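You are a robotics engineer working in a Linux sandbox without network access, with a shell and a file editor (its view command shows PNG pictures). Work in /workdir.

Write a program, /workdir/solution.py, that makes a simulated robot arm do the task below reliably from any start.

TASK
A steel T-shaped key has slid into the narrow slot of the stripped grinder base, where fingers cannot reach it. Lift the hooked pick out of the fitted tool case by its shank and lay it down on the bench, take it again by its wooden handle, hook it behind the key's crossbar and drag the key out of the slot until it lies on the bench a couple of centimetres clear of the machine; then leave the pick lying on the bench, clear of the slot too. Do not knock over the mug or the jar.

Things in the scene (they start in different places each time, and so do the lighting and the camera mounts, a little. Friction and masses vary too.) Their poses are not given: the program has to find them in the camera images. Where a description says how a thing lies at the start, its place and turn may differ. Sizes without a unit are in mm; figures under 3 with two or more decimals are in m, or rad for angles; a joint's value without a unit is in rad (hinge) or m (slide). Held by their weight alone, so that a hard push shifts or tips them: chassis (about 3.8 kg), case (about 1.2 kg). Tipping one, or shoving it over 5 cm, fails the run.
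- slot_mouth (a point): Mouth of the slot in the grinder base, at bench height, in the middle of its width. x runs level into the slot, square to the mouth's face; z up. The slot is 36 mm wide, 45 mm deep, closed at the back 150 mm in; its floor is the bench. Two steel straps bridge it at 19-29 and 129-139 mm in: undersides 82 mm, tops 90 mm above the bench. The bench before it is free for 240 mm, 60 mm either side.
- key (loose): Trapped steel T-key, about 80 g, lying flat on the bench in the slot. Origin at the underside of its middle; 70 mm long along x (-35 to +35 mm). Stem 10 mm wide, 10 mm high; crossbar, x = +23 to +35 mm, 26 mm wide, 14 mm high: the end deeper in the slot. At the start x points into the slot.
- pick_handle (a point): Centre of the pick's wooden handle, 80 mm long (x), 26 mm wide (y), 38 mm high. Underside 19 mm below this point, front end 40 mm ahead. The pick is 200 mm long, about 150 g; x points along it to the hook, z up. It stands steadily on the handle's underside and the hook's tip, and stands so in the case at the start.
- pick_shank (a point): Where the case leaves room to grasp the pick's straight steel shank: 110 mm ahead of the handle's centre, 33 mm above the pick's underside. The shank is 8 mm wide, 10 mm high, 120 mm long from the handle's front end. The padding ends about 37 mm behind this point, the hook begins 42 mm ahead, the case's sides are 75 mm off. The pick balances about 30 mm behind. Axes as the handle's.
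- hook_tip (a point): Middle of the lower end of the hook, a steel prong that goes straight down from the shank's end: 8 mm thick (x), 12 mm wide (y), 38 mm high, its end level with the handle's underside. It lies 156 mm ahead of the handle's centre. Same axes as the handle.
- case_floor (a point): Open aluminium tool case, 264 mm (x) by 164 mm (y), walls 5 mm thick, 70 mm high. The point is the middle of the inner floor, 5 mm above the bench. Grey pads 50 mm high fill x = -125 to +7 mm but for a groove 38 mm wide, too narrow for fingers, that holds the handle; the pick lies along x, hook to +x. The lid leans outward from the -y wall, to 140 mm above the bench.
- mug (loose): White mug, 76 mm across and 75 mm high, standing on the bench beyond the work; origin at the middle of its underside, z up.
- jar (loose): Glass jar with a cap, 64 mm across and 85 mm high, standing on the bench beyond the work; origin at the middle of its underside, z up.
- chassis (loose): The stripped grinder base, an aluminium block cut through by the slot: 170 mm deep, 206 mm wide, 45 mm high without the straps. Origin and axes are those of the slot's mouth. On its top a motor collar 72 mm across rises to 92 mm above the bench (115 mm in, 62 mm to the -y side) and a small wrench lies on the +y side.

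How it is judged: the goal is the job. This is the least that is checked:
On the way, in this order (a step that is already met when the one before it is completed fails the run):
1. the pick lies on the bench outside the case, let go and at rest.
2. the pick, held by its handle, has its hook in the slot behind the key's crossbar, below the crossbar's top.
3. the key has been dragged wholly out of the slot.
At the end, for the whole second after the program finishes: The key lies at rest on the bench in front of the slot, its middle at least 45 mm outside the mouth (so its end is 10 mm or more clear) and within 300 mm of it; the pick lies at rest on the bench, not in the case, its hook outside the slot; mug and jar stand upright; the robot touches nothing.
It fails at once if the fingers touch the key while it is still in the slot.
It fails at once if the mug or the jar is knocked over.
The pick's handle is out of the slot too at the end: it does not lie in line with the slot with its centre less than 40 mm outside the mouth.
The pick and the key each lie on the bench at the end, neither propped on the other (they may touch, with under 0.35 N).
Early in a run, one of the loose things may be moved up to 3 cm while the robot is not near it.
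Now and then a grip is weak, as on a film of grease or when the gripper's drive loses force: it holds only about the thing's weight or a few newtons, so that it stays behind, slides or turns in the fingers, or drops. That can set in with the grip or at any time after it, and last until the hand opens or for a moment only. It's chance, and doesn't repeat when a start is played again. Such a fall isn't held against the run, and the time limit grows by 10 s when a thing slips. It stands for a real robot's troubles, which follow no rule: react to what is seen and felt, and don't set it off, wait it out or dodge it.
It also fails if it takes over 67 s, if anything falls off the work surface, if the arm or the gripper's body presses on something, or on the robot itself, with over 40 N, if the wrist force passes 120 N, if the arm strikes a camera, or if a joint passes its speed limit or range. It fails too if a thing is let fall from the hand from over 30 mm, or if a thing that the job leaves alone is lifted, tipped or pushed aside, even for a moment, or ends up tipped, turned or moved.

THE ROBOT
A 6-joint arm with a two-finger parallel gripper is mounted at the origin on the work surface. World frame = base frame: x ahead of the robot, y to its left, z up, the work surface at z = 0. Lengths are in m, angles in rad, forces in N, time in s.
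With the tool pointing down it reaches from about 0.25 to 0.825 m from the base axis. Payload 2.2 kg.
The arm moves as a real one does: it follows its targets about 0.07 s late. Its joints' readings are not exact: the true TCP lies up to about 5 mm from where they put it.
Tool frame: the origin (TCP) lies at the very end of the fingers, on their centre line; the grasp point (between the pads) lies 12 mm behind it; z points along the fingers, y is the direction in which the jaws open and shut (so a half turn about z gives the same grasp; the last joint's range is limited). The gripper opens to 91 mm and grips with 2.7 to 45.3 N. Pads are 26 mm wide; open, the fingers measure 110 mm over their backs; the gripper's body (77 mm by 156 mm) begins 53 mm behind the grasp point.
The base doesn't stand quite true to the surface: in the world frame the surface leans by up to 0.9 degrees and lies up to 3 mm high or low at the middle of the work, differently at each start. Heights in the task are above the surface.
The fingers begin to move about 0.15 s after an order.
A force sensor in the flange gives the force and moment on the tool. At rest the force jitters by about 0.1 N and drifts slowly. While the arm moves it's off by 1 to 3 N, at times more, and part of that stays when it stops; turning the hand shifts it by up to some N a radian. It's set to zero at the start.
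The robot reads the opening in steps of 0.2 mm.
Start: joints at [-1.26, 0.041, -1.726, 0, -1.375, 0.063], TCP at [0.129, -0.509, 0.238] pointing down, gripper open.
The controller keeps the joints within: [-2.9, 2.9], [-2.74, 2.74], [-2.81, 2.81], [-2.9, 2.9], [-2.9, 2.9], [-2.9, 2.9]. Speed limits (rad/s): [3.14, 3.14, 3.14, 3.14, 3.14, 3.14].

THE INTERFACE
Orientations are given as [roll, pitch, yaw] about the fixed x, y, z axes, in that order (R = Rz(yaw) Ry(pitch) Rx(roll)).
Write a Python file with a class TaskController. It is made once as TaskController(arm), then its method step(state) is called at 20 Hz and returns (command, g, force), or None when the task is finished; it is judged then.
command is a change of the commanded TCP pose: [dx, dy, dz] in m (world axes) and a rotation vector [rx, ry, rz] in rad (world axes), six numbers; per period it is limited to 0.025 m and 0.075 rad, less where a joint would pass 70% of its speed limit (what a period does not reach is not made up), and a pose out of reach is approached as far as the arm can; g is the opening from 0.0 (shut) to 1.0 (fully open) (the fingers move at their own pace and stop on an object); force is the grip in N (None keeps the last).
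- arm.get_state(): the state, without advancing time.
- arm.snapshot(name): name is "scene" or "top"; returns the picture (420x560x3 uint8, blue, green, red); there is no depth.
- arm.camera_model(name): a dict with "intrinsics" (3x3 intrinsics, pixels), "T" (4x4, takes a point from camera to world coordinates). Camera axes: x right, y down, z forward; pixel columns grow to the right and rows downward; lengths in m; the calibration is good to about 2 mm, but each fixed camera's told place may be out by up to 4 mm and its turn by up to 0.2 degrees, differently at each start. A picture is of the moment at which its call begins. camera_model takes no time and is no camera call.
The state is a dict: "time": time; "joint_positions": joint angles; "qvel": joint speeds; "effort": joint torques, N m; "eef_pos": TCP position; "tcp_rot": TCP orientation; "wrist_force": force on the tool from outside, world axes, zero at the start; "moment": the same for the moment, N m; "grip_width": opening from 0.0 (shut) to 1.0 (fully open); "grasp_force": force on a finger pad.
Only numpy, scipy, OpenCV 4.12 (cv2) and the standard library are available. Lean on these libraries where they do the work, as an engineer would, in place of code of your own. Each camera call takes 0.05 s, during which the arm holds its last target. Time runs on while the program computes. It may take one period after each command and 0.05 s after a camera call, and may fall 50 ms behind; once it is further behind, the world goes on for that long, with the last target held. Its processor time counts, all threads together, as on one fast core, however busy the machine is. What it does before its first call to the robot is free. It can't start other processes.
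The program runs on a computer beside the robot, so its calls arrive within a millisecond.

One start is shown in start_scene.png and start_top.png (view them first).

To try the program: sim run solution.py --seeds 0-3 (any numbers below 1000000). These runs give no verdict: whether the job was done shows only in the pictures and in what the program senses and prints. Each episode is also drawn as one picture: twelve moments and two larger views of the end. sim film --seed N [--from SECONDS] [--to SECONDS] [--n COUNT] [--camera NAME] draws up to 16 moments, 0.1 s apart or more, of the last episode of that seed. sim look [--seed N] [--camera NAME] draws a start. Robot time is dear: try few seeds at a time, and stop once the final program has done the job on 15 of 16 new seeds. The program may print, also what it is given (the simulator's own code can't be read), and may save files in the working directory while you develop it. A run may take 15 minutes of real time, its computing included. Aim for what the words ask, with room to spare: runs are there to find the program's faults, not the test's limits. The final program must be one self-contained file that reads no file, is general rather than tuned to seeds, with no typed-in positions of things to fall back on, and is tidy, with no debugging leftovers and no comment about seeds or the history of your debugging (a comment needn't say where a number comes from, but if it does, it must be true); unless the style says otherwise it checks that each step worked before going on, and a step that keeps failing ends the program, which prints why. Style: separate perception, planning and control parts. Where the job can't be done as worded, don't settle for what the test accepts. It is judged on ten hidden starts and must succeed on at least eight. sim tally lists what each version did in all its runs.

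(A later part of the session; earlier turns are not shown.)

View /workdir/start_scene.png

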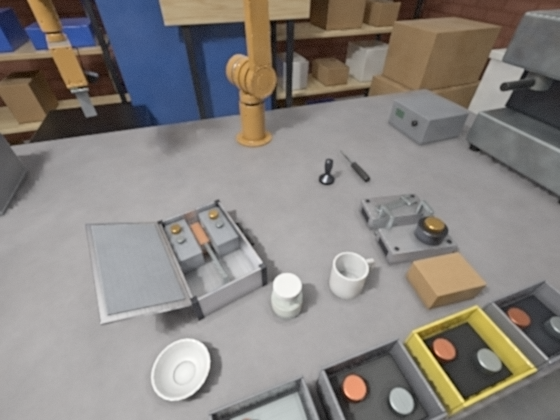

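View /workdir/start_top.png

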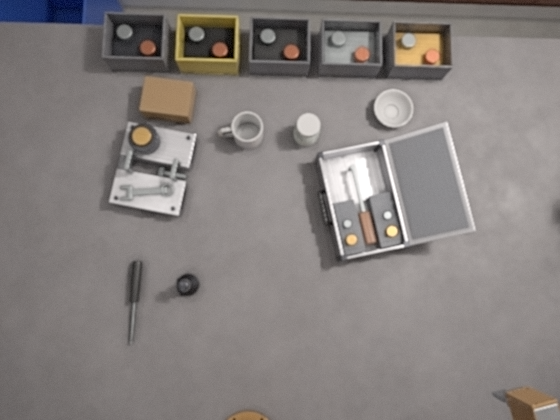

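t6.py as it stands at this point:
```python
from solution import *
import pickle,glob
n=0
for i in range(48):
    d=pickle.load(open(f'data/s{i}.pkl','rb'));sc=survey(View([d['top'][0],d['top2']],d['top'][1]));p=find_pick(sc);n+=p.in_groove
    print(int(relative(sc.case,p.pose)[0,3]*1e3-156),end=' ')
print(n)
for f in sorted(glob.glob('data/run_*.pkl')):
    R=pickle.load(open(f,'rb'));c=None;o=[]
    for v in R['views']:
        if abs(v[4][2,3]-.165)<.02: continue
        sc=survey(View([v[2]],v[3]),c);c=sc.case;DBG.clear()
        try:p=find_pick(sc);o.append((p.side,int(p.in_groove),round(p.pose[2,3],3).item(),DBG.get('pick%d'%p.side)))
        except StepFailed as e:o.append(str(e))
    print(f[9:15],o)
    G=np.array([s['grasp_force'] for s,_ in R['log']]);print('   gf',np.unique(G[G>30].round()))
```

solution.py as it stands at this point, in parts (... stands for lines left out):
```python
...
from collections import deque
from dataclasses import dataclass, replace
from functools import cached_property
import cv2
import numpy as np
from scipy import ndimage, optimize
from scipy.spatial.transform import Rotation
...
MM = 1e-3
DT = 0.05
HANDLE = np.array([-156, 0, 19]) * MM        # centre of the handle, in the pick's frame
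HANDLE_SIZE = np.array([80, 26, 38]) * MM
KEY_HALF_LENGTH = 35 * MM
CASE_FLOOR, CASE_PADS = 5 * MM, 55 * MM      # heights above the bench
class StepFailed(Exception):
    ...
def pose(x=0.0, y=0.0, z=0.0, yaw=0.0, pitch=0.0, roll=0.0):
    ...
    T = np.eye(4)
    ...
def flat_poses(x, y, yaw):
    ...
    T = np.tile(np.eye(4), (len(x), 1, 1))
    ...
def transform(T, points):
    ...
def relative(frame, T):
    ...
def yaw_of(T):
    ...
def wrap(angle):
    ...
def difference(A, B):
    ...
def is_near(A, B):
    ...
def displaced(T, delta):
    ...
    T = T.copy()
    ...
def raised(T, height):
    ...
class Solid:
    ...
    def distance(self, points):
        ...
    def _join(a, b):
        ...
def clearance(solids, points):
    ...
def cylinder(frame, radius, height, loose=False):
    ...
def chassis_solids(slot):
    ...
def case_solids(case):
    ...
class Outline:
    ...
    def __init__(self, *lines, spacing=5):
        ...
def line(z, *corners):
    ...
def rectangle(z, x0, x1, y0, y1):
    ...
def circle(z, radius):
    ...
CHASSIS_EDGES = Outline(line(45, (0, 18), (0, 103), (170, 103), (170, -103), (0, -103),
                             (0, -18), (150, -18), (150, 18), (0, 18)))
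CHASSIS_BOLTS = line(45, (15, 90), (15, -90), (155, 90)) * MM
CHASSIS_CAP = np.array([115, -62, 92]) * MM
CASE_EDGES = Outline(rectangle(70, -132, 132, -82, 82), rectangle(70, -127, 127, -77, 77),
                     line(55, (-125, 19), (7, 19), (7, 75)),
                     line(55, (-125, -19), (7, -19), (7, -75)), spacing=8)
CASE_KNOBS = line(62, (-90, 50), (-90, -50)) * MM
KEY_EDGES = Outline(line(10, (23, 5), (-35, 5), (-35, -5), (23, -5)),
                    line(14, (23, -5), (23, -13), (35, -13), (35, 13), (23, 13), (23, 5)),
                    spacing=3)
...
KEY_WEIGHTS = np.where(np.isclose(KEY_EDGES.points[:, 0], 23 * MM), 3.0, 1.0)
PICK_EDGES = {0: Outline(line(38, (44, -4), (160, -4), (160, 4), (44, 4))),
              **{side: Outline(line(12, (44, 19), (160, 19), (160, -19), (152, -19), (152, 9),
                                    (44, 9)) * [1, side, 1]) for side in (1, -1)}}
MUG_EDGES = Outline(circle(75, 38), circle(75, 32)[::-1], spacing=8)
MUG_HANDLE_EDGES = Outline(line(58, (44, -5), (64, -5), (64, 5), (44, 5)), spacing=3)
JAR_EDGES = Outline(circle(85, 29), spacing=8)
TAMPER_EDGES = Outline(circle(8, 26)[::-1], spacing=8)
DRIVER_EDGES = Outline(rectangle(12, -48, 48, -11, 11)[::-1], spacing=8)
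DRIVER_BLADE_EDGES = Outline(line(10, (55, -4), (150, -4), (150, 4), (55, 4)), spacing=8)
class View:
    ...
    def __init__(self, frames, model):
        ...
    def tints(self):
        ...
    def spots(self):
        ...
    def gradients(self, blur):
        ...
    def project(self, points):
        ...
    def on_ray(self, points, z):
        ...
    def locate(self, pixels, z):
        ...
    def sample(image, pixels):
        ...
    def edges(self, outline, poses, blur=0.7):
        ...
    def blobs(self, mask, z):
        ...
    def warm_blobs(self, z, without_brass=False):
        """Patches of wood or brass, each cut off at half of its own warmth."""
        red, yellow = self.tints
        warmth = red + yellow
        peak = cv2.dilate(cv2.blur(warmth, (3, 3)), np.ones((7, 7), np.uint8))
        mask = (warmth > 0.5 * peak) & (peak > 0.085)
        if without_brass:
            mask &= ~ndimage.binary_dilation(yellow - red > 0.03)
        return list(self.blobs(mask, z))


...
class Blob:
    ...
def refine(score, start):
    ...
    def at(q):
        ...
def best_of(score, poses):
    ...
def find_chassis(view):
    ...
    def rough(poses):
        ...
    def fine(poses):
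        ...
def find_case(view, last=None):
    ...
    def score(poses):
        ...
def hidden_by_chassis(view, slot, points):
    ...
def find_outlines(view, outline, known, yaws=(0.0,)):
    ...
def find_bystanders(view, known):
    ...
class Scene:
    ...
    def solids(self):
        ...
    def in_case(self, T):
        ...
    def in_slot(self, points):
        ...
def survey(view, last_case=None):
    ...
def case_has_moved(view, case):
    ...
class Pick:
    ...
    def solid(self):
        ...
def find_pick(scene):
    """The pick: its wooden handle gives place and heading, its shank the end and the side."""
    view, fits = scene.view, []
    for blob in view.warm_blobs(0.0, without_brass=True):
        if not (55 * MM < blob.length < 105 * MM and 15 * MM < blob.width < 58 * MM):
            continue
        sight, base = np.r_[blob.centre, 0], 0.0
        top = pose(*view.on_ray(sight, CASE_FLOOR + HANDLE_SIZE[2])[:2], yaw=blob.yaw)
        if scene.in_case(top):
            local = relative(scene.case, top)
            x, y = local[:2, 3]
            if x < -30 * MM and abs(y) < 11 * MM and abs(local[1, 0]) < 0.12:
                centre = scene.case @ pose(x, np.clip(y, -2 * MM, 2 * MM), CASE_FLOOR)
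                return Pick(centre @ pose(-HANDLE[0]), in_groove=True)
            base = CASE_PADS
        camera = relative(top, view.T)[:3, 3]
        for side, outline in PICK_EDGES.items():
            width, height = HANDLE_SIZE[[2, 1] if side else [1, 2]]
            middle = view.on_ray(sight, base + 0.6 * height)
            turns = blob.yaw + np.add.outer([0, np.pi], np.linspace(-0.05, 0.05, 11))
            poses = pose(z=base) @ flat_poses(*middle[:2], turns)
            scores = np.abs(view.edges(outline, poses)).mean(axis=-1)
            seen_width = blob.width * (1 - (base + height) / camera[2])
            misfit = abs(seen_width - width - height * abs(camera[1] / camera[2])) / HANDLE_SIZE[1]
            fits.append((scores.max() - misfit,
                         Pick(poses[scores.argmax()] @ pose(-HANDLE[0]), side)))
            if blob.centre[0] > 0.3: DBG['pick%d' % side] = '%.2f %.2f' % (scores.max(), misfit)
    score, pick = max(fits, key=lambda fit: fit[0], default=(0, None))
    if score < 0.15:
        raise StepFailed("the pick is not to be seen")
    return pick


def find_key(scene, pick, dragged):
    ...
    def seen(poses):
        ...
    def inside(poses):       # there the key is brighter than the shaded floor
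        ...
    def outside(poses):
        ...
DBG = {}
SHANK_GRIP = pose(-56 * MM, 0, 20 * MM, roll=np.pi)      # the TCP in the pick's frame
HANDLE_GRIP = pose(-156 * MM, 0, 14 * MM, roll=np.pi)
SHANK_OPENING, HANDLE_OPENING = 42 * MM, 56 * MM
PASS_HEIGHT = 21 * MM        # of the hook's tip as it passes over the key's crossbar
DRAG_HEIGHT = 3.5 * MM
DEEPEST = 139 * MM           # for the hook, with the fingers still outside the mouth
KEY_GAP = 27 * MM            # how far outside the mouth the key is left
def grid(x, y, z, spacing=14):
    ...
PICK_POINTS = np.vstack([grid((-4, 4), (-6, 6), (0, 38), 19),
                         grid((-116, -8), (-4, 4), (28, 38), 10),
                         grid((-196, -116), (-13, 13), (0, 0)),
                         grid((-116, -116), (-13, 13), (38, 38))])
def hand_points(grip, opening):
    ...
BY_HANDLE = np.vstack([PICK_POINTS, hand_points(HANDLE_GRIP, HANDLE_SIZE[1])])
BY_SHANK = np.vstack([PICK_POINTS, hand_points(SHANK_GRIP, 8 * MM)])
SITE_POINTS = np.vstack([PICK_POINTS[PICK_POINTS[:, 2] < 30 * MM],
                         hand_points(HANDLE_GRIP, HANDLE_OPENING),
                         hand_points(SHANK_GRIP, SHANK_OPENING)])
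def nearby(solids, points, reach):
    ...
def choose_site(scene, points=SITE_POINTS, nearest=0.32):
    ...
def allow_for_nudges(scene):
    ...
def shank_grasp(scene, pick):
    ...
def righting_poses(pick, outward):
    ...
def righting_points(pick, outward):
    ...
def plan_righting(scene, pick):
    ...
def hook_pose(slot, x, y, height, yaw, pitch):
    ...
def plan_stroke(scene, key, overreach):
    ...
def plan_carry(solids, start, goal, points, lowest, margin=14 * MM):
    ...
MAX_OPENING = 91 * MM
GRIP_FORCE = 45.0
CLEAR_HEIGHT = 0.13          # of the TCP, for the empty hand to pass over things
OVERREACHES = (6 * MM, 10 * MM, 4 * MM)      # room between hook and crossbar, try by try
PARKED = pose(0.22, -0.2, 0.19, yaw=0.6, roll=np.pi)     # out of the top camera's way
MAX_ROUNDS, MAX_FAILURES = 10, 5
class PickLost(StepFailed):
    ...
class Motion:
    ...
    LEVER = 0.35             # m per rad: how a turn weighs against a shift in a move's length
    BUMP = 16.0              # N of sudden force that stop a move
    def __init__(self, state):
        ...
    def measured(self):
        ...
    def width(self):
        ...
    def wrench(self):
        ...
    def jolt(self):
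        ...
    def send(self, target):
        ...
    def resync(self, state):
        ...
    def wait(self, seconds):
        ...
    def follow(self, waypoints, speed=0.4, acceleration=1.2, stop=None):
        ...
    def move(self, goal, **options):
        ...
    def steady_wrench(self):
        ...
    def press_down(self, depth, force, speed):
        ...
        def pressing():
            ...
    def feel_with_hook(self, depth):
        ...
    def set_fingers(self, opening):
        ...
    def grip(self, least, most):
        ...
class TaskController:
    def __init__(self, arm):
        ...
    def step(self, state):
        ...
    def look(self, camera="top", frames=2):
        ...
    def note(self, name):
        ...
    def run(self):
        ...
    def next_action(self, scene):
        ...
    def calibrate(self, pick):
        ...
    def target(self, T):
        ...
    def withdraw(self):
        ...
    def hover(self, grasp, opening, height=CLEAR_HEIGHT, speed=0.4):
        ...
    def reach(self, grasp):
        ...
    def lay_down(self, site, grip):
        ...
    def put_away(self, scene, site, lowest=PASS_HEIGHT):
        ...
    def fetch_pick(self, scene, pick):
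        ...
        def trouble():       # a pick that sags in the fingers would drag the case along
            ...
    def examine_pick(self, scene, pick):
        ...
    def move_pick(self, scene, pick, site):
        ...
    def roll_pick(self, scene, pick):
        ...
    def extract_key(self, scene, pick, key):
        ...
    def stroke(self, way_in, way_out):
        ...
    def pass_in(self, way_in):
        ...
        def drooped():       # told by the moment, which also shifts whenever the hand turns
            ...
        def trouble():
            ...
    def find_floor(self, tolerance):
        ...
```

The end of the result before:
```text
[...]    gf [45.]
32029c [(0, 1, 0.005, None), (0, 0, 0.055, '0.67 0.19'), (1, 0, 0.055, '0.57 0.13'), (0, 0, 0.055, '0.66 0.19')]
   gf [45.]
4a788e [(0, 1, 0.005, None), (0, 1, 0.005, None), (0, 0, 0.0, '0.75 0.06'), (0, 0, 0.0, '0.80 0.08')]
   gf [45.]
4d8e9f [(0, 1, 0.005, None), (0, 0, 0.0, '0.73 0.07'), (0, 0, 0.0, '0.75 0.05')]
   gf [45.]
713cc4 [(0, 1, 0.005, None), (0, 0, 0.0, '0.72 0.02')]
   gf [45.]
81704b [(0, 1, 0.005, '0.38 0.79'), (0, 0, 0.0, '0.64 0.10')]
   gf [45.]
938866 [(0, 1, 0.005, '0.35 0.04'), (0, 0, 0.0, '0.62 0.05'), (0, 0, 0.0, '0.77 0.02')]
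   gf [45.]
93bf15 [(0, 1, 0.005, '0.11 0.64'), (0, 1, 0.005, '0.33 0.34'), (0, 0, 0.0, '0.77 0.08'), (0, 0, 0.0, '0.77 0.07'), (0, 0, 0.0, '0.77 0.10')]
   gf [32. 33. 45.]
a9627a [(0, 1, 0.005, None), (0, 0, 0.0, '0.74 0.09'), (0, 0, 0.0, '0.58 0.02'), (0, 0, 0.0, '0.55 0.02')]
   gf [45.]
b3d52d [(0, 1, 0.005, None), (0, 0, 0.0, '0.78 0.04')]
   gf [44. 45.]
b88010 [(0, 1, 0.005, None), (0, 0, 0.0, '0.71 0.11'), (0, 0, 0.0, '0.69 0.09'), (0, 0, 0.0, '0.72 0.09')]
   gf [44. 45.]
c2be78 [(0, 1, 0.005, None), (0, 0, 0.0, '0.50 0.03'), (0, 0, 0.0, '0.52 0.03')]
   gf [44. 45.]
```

```bash
cd /workdir; cat > t7.py <<'E'
from solution import *
import pickle
for i in range(48):
    d=pickle.load(open(f'data/s{i}.pkl','rb'));v=View([d['top'][0],d['top2']],d['top'][1]);c=find_case(v)
    for b in v.warm_blobs(0.,True):
        if .055<b.length<.105 and .015<b.width<.058:
            px=v.project(np.r_[b.centre,0]);r,y=[float(v.sample(t,px[None])[0]) for t in v.tints]
            inc=np.linalg.norm(b.centre-c[:2,3])<.12
            if not inc or i%6==0:print(i,'PICK' if inc else '',b.centre.round(2),round(b.length*1e3),round(b.width*1e3),round(r,3),round(y,3))
E
OMP_NUM_THREADS=1 python3 t7.py
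```

```text
0  [ 1.04 -0.38] 56 20 0.067 0.098
0 PICK [ 0.36 -0.4 ] 86 32 0.106 0.064
0  [0.06 0.  ] 86 22 0.095 0.1
2  [0.06 0.  ] 92 24 0.097 0.11
3  [ 1.04 -0.39] 64 24 0.071 0.092
3  [0.71 0.15] 59 22 0.054 0.09
5  [ 0.07 -0.74] 60 18 0.082 0.098
6 PICK [ 0.47 -0.19] 85 32 0.084 0.05
6  [ 0.11 -0.68] 103 44 0.061 0.055
7  [1.  0.1] 65 47 -0.002 0.067
7  [ 0.12 -0.67] 81 57 0.07 0.081
8  [ 0.05 -0.  ] 97 28 0.096 0.104
9  [ 0.99 -0.47] 66 45 0.14 0.063
9  [ 0.1  -0.67] 97 48 0.074 0.066
10  [0.06 0.  ] 80 17 0.075 0.084
11  [0.5  0.34] 58 57 0.082 0.114
12 PICK [ 0.39 -0.28] 86 35 0.096 0.054
12  [0.06 0.01] 99 30 0.104 0.11
13  [0.61 0.29] 60 55 0.064 0.1
14  [ 0.1  -0.67] 75 54 0.073 0.077
17  [0.63 0.2 ] 56 54 0.072 0.103
17  [0.05 0.  ] 97 26 0.084 0.092
18 PICK [ 0.44 -0.31] 85 34 0.092 0.057
19  [0.7 0.2] 59 56 0.076 0.109
20  [ 0.06 -0.  ] 86 21 0.079 0.103
21  [0.71 0.22] 67 54 0.039 0.099
23  [ 0.11 -0.66] 72 57 0.076 0.075
24  [ 1.06 -0.45] 81 22 0.044 0.048
24  [ 0.98 -0.47] 67 45 0.156 0.062
24 PICK [ 0.38 -0.32] 85 31 0.093 0.073
24  [0.06 0.  ] 83 20 0.088 0.105
26  [ 0.09 -0.67] 88 57 0.073 0.065
26  [0.06 0.  ] 89 23 0.095 0.098
27  [ 1.07 -0.47] 91 21 0.043 0.055
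27  [ 0.98 -0.09] 56 28 0.018 0.058
28  [ 1.07 -0.45] 92 18 0.045 0.055
28  [ 0.97 -0.37] 56 20 0.018 0.06
28  [0.06 0.  ] 83 21 0.095 0.1
29  [ 1.07 -0.46] 97 27 0.051 0.063
29  [ 0.99 -0.48] 65 45 0.149 0.065
30  [ 0.98 -0.39] 90 45 0.073 0.116
30 PICK [ 0.45 -0.37] 87 34 0.104 0.05
30  [ 0.06 -0.  ] 94 25 0.102 0.101
31  [ 1.04 -0.38] 81 23 0.069 0.104
31  [ 0.12 -0.65] 72 55 0.061 0.06
32  [0.06 0.01] 82 20 0.082 0.102
33  [ 1.03 -0.38] 58 30 0.064 0.085
33  [0.05 0.  ] 103 34 0.097 0.1
34  [0.6  0.24] 56 55 0.069 0.103
36  [0.56 0.38] 56 56 0.082 0.113
36 PICK [ 0.45 -0.27] 82 32 0.105 0.057
36  [ 0.06 -0.  ] 88 23 0.105 0.109
37  [ 0.06 -0.  ] 82 19 0.093 0.106
38  [0.07 0.  ] 79 19 0.094 0.104
39  [ 0.11 -0.67] 88 49 0.076 0.071
40  [ 0.06 -0.  ] 82 19 0.095 0.092
41  [0.55 0.22] 60 57 0.081 0.114
41  [ 0.06 -0.  ] 86 23 0.092 0.108
42  [ 1.05 -0.38] 75 21 0.051 0.074
42 PICK [ 0.5  -0.22] 83 33 0.081 0.057
42  [ 0.11 -0.67] 95 58 0.065 0.076
43  [0.67 0.33] 59 58 0.082 0.115
43  [0.06 0.  ] 85 19 0.077 0.079
44  [0.51 0.19] 63 58 0.076 0.115
44  [0.07 0.  ] 76 17 0.087 0.086
47  [0.68 0.31] 62 25 0.038 0.085
```

```bash
cd /workdir; python3 - <<'E'
s=open('p1.py').read()
s=s.replace("yellow - red > 0.03","yellow - red > 0.02")
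a='''        if not (55 * MM < blob.length < 105 * MM and 15 * MM < blob.width < 58 * MM):
            continue
        sight, base = np.r_[blob.centre, 0], 0.0
'''
assert a in s
s=s.replace(a,'''        sight, base = np.r_[blob.centre, 0], 0.0
        red, yellow = (view.sample(tint, view.project(sight[None]))[0] for tint in view.tints)
        if not (55 * MM < blob.length < 105 * MM and 15 * MM < blob.width < 58 * MM
                and red > yellow and 0.2 < np.linalg.norm(sight) < 0.82):
            continue
''')
open('p1.py','w').write(s)
E
cat p1.py p2.py > solution.py; OMP_NUM_THREADS=1 python3 t6.py | grep -v gf
echo "FAULTS={'4a788e':('drop','gripped',0,1.45),'32029c':('drop','gripped',0,.9),'938866':('drop','gripped',0,1.7),'a9627a':('drop','gripped',0,1.25)}" > ft.py
cat solution.py tail.py ft.py fault.py > devf.py; sim run devf.py --seeds 0,2,4,7 > r.log; cut -c1-200 r.log
```

```text
-66 -74 -66 -66 -72 -67 -74 -66 -68 -69 -69 -71 -68 -67 -68 -69 -67 -71 -71 -69 -68 -68 -68 -68 -70 -64 -72 -68 -71 -66 -68 -73 -68 -67 -66 -73 -66 -66 -69 -67 -68 -66 -70 -73 -66 -70 -74 -69 48
11a640 [(0, 1, 0.005, None), (0, 0, 0.0, '0.88 0.05'), (0, 0, 0.0, '0.77 0.06')]
32029c [(0, 1, 0.005, None), (0, 0, 0.055, '0.67 0.19'), (1, 0, 0.055, '0.57 0.13'), (0, 0, 0.055, '0.66 0.19')]
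4a788e [(0, 1, 0.005, None), (0, 1, 0.005, None), (0, 0, 0.0, '0.75 0.06'), (0, 0, 0.0, '0.80 0.08')]
4d8e9f [(0, 1, 0.005, None), (0, 0, 0.0, '0.73 0.07'), (0, 0, 0.0, '0.75 0.05')]
713cc4 [(0, 1, 0.005, None), (0, 0, 0.0, '0.72 0.02')]
81704b [(0, 1, 0.005, None), (0, 0, 0.0, '0.64 0.10')]
938866 [(0, 1, 0.005, None), (0, 0, 0.0, '0.62 0.05'), (0, 0, 0.0, '0.77 0.02')]
93bf15 [(0, 1, 0.005, None), (0, 1, 0.005, None), (0, 0, 0.0, '0.77 0.08'), (0, 0, 0.0, '0.77 0.07'), (0, 0, 0.0, '0.77 0.10')]
a9627a [(0, 1, 0.005, None), (0, 0, 0.0, '0.74 0.09'), (0, 0, 0.0, '0.58 0.02'), (0, 0, 0.0, '0.55 0.02')]
b3d52d [(0, 1, 0.005, None), (0, 0, 0.0, '0.78 0.04')]
b88010 [(0, 1, 0.005, None), (0, 0, 0.0, '0.71 0.11'), (0, 0, 0.0, '0.69 0.09'), (0, 0, 0.0, '0.72 0.09')]
c2be78 [(0, 1, 0.005, None), (0, 0, 0.0, '0.50 0.03'), (0, 0, 0.0, '0.52 0.03')]
seed 0: ran (42.28 s, 1.98 s of it while the program computed)
  peaks (forces smoothed over 0.04 s; joint_speed as a share of its limit): {'wrist_N': 12.1, 'joint_speed': 0.44}
  printed:
    3.63 gripped
    At 4.0 s: the grip on the shank gave way, so the pick was put back.
    3.98 failed w 7.9 [-9.045 -3.033 -0.188 -0.057  0.267  0.048]
    FAULT drop 5.1333
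    9.93 gripped
    At 10.2 s: the grip on the shank gave way, so the pick was put back.
    10.22 failed w 7.7 [-9.577 -3.134 -2.666 -0.12   0.296  0.061]
    16.18 gripped
    21.18 laid w 7.7 [ -8.308 -15.525   1.545  -0.309   0.184   0.145]
    calib [ 0.3 -3.6 -5.7] 1.0
    {'pick0': '0.80 0.08', 'pick1': '0.37 0.35', 'pick-1': '0.56 0.35', 'key': ['0.73 [57.  3.] 0.03', '0.41 [-13.  22.] -1.06']}
    26.68 gripped
    29.23 entry -2.0
    32.88 in -1.3
    35.02 dragged w 25.8 [ -8.242 -14.972  -1.573  -0.464   0.294   0.155]
    38.08 laid w 25.8 [ -8.264 -15.588  -0.689  -0.543   0.288   0.154]
    calib [-0.5 -3.9 -1.3] -0.5
    {'pick0': '0.76 0.06', 'pick1': '0.36 0.36', 'pick-1': '0.55 0.36', 'key': ['0.21 [92. -6.] 0.00', '0.78 [-60.   2.] -0.02']}
    Done: the key is out of the slot and the pick lies on the bench.
    saved 4a788e
seed 2: ran (56.08 s, 2.52 s of it while the program computed)
  peaks (forces smoothed over 0.04 s; joint_speed as a share of its limit): {'wrist_N': 19.22, 'joint_speed': 0.42}
  printed:
    3.93 gripped
    FAULT drop 4.8833
    At 5.6 s: the pick slipped out of the fingers.
    5.58 failed w 3.3 [-1.834  2.779  0.254 -0.097 -0.033 -0.02 ]
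    14.94 laid w 25.8 [-2.913e+00  2.707e+00 -5.690e-01 -1.320e-01  1.000e-03  3.400e-02]
    calib [-0.3 -3.2 -4.5] 0.5
    {'pick0': '0.81 0.07', 'pick1': '0.45 0.38', 'pick-1': '0.38 0.38', 'key': ['0.71 [54.  3.] -0.01', '0.41 [ -4. -12.] 0.18']}
    22.66 laid w 7.7 [-3.195  2.526 -0.678 -0.016 -0.017  0.024]
    calib [ 0.1 -3.4 -1.5] -0.2
    {'pick0': '0.81 0.05', 'pick1': '0.48 0.40', 'pick-1': '0.42 0.40', 'key': ['0.71 [54.  3.] -0.01', '0.41 [ -4. -12.] 0.17']}
    28.37 gripped
    35.37 laid w 26.0 [-2.971e+00  2.090e+00  1.963e+00  3.400e-02  4.000e-03 -2.000e-03]
    At 36.1 s: the hook does not feel the bench: the pick is loose in the fingers.
    36.07 failed w 55.8 [-2.989  2.756 -0.06  -0.004 -0.011  0.019]
    calib [ 2.3 -3.  15.7] -0.1
    {'pick0': '0.82 0.06', 'pick1': '0.48 0.39', 'pick-1': '0.41 0.39', 'key': ['0.71 [54.  3.] -0.01', '0.41 [ -3. -11.] 0.22']}
    40.99 gripped
    43.39 entry -1.0
    46.99 in -0.3
    49.09 dragged w 25.8 [-4.16   3.613 -1.52   0.011 -0.026  0.026]
    51.94 laid w 25.8 [-2.717  2.6   -0.832 -0.116  0.023  0.024]
    calib [ 0.4 -3.  -1.5] -0.0
    {'pick0': '0.83 0.06', 'pick1': '0.47 0.39', 'pick-1': '0.41 0.39', 'key': ['0.39 [16. -9.] 0.08', '0.75 [-58.  -1.] 0.01']}
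    Done: the key is out of the slot and the pick lies on the bench.
    saved 32029c
seed 4: ran (70.92 s, 3.12 s of it while the program computed)
  peaks (forces smoothed over 0.04 s; joint_speed as a share of its limit): {'wrist_N': 30.62, 'joint_speed': 0.69}
  printed:
    3.78 gripped
    FAULT drop 5.0833
    At 5.8 s: the pick slipped out of the fingers.
    5.78 failed w 3.3 [ 5.324 -1.94   0.37  -0.081 -0.175  0.042]
    16.94 laid w 36.8 [11.159  4.328  9.067  0.947 -0.726  0.108]
    {'pick0': '0.66 0.47', 'pick1': '0.64 0.03', 'pick-1': '0.35 0.03', 'key': ['0.60 [53. -1.] -0.13', '0.39 [  1. -26.] 1.19']}
    26.27 laid w 37.7 [ 9.674  3.148  2.612  0.614 -0.521 -0.016]
    {'pick0': '0.60 0.45', 'pick1': '0.63 0.01', 'pick-1': '0.28 0.01', 'key': ['0.60 [53. -1.] -0.12', '0.38 [  1. -26.] 1.20']}
    33.37 pinched w 7.4 [ 3.435 -1.431  0.219  0.034  0.183  0.011]
    {'pick0': '0.61 0.09', 'pick1': '0.26 0.51', 'pick-1': '0.51 0.51', 'key': ['0.60 [53. -1.] -0.12', '0.36 [  0. -34.] 1.30']}
    49.20 laid w 7.7 [ 9.932  3.368  1.851 -0.191 -0.298  0.206]
    calib [ 5.3 -1.6  0.5] 0.5
    {'pick0': '0.63 0.03', 'pick1': '0.44 0.41', 'pick-1': '0.32 0.41', 'key': ['0.60 [54. -2.] -0.11', '0.35 [ 4. 19.] -0.91']}
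    55.47 gripped
    57.97 entry -3.0
    61.62 in -3.3
    63.72 dragged w 25.8 [ 9.192  3.685 -1.413  0.166 -0.278  0.142]
    66.57 laid w 25.8 [ 8.698e+00  2.503e+00  7.660e-01 -8.000e-03 -2.160e-01  1.110e-01]
    calib [-0.2 -1.1 -1.5] -0.2
    {'pick0': '0.62 0.02', 'pick1': '0.42 0.42', 'pick-1': '0.31 0.42', 'key': ['0.32 [21. -5.] 0.00', '0.61 [-66.  -1.] 0.00']}
    Done: the key is out of the slot and the pick lies on the bench.
    saved a9627a
seed 7: ran (36.88 s, 1.77 s of it while the program computed)
  peaks (forces smoothed over 0.04 s; joint_speed as a share of its limit): {'wrist_N': 9.78, 'joint_speed': 0.42}
  printed:
    3.87 gripped
    FAULT drop 5.6167
    At 6.3 s: the pick slipped out of the fingers.
    6.32 failed w 3.3 [-5.685 -0.869  0.878  0.025  0.123  0.073]
    {'pick0': '0.66 0.07', 'pick1': '0.48 0.47', 'pick-1': '0.30 0.47', 'key': ['0.70 [48.  1.] 0.07', '0.41 [ -5. -17.] 1.02']}
    15.38 laid w 7.7 [-5.908 -2.474 -0.682 -0.039  0.108  0.098]
    calib [ 1.6 -0.9 -5.5] -1.1
    {'pick0': '0.77 0.01', 'pick1': '0.39 0.40', 'pick-1': '0.42 0.40', 'key': ['0.70 [48.  2.] 0.08', '0.41 [ -6. -16.] 1.00']}
    21.52 gripped
    24.02 entry -1.0
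    27.52 in 0.7
    29.52 dragged w 25.8 [-5.402 -0.564 -0.553  0.023  0.147  0.066]
    32.52 laid w 25.8 [-6.715 -1.617 -0.541 -0.098  0.173  0.082]
    calib [ 0.  -0.1 -2. ] -0.3
    {'pick0': '0.76 0.03', 'pick1': '0.38 0.39', 'pick-1': '0.41 0.39', 'key': ['0.28 [100.  -2.] -0.12', '0.71 [-61.  -1.] -0.01']}
    Done: the key is out of the slot and the pick lies on the bench.
    saved 938866
seed 0 drawn, picture: /workdir/pics/film_85_0.png
seed 2 drawn, picture: /workdir/pics/film_85_2.png
seed 4 drawn, picture: /workdir/pics/film_85_4.png
seed 7 drawn, picture: /workdir/pics/film_85_7.png
4 run
```

```bash
cd /workdir; cat > t8.py <<'E'
from solution import *
import pickle,sys
for h in sys.argv[1:]:
    R=pickle.load(open(f'data/run_{h}.pkl','rb'));L=[l[0] for l in R['log']]
    print(h,[(round(s['time'],2),round(s['grasp_force'])) for a,s in zip(L,L[1:]) if abs(s['grasp_force']-a['grasp_force'])>2.5])
    c=None
    for v in R['views']:
        if abs(v[4][2,3]-.165)<.02: continue
        sc=survey(View([v[2]],v[3]),c);c=sc.case;p=find_pick(sc);print('  %.1f'%v[0],p.side,(p.pose[:3,3]*1e3).round(),round(yaw_of(p.pose),2),'case',(c[:2,3]*1e3).round())
E
python3 t8.py 4a788e 32029c a9627a; python3 show.py a9627a 10 40
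```

View /workdir/pics/film_85_4.png

```text
4a788e [(3.58, 45), (3.73, 19), (3.78, 8), (4.33, 0), (9.88, 45), (10.07, 29), (10.68, 0), (16.12, 45), (21.48, 0), (26.62, 45), (38.38, 0)]
  0.0 0 [ 517. -429.    5.] -0.24 case [ 430. -407.]
  6.3 0 [ 517. -430.    5.] -0.24 case [ 430. -407.]
  12.7 0 [ 517. -430.    5.] -0.24 case [ 430. -407.]
  23.4 0 [373.  82.   0.] 1.27 case [ 430. -407.]
  40.4 0 [526.  31.   0.] 1.25 case [ 430. -407.]
32029c [(3.88, 45), (5.08, 0), (10.89, 44), (15.24, 0), (20.61, 45), (22.96, 0), (28.32, 45), (30.27, 15), (30.32, 10), (34.97, 13), (35.27, 6), (35.52, 9), (35.67, 0), (40.94, 45), (52.24, 0)]
  0.0 0 [ 567. -376.    5.] 0.06 case [ 477. -381.]
  7.9 0 [ 539. -280.   55.] 0.38 case [ 477. -381.]
  17.2 0 [438. 101.   0.] 1.3 case [ 477. -381.]
  25.1 0 [437. 102.   0.] 1.29 case [ 477. -381.]
  37.7 0 [436. 104.   0.] 1.29 case [ 477. -381.]
  54.2 0 [436. 102.   0.] 1.29 case [ 477. -381.]
a9627a [(3.73, 45), (5.08, 19), (5.13, 10), (5.18, 45), (5.28, 0), (11.09, 45), (16.49, 50), (16.54, 58), (16.74, 55), (17.24, 1), (17.39, 0), (17.49, 15), (17.54, 2), (17.59, 6), (17.79, 0), (23.12, 45), (25.22, 34), (25.27, 45), (26.57, 0), (32.47, 5), (32.52, 7), (33.32, 45), (37.47, 0), (44.6, 6), (44.65, 45), (49.5, 0), (55.42, 45), (66.87, 0)]
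  0.0 0 [ 530. -338.    5.] -0.11 case [ 447. -327.]
  8.0 1 [ 448. -127.   55.] 1.49 case [ 448. -321.]
  19.4 1 [484. 220.   0.] 1.28 case [ 448. -325.]
  28.5 1 [469.  28.   0.] 1.28 case [ 447. -325.]
  40.3 0 [282. -83.   0.] 2.58 case [ 447. -325.]
  51.9 0 [482. 221.   0.] 1.29 case [ 447. -325.]
  69.1 0 [480. 215.   0.] 1.28 case [ 447. -325.]
```

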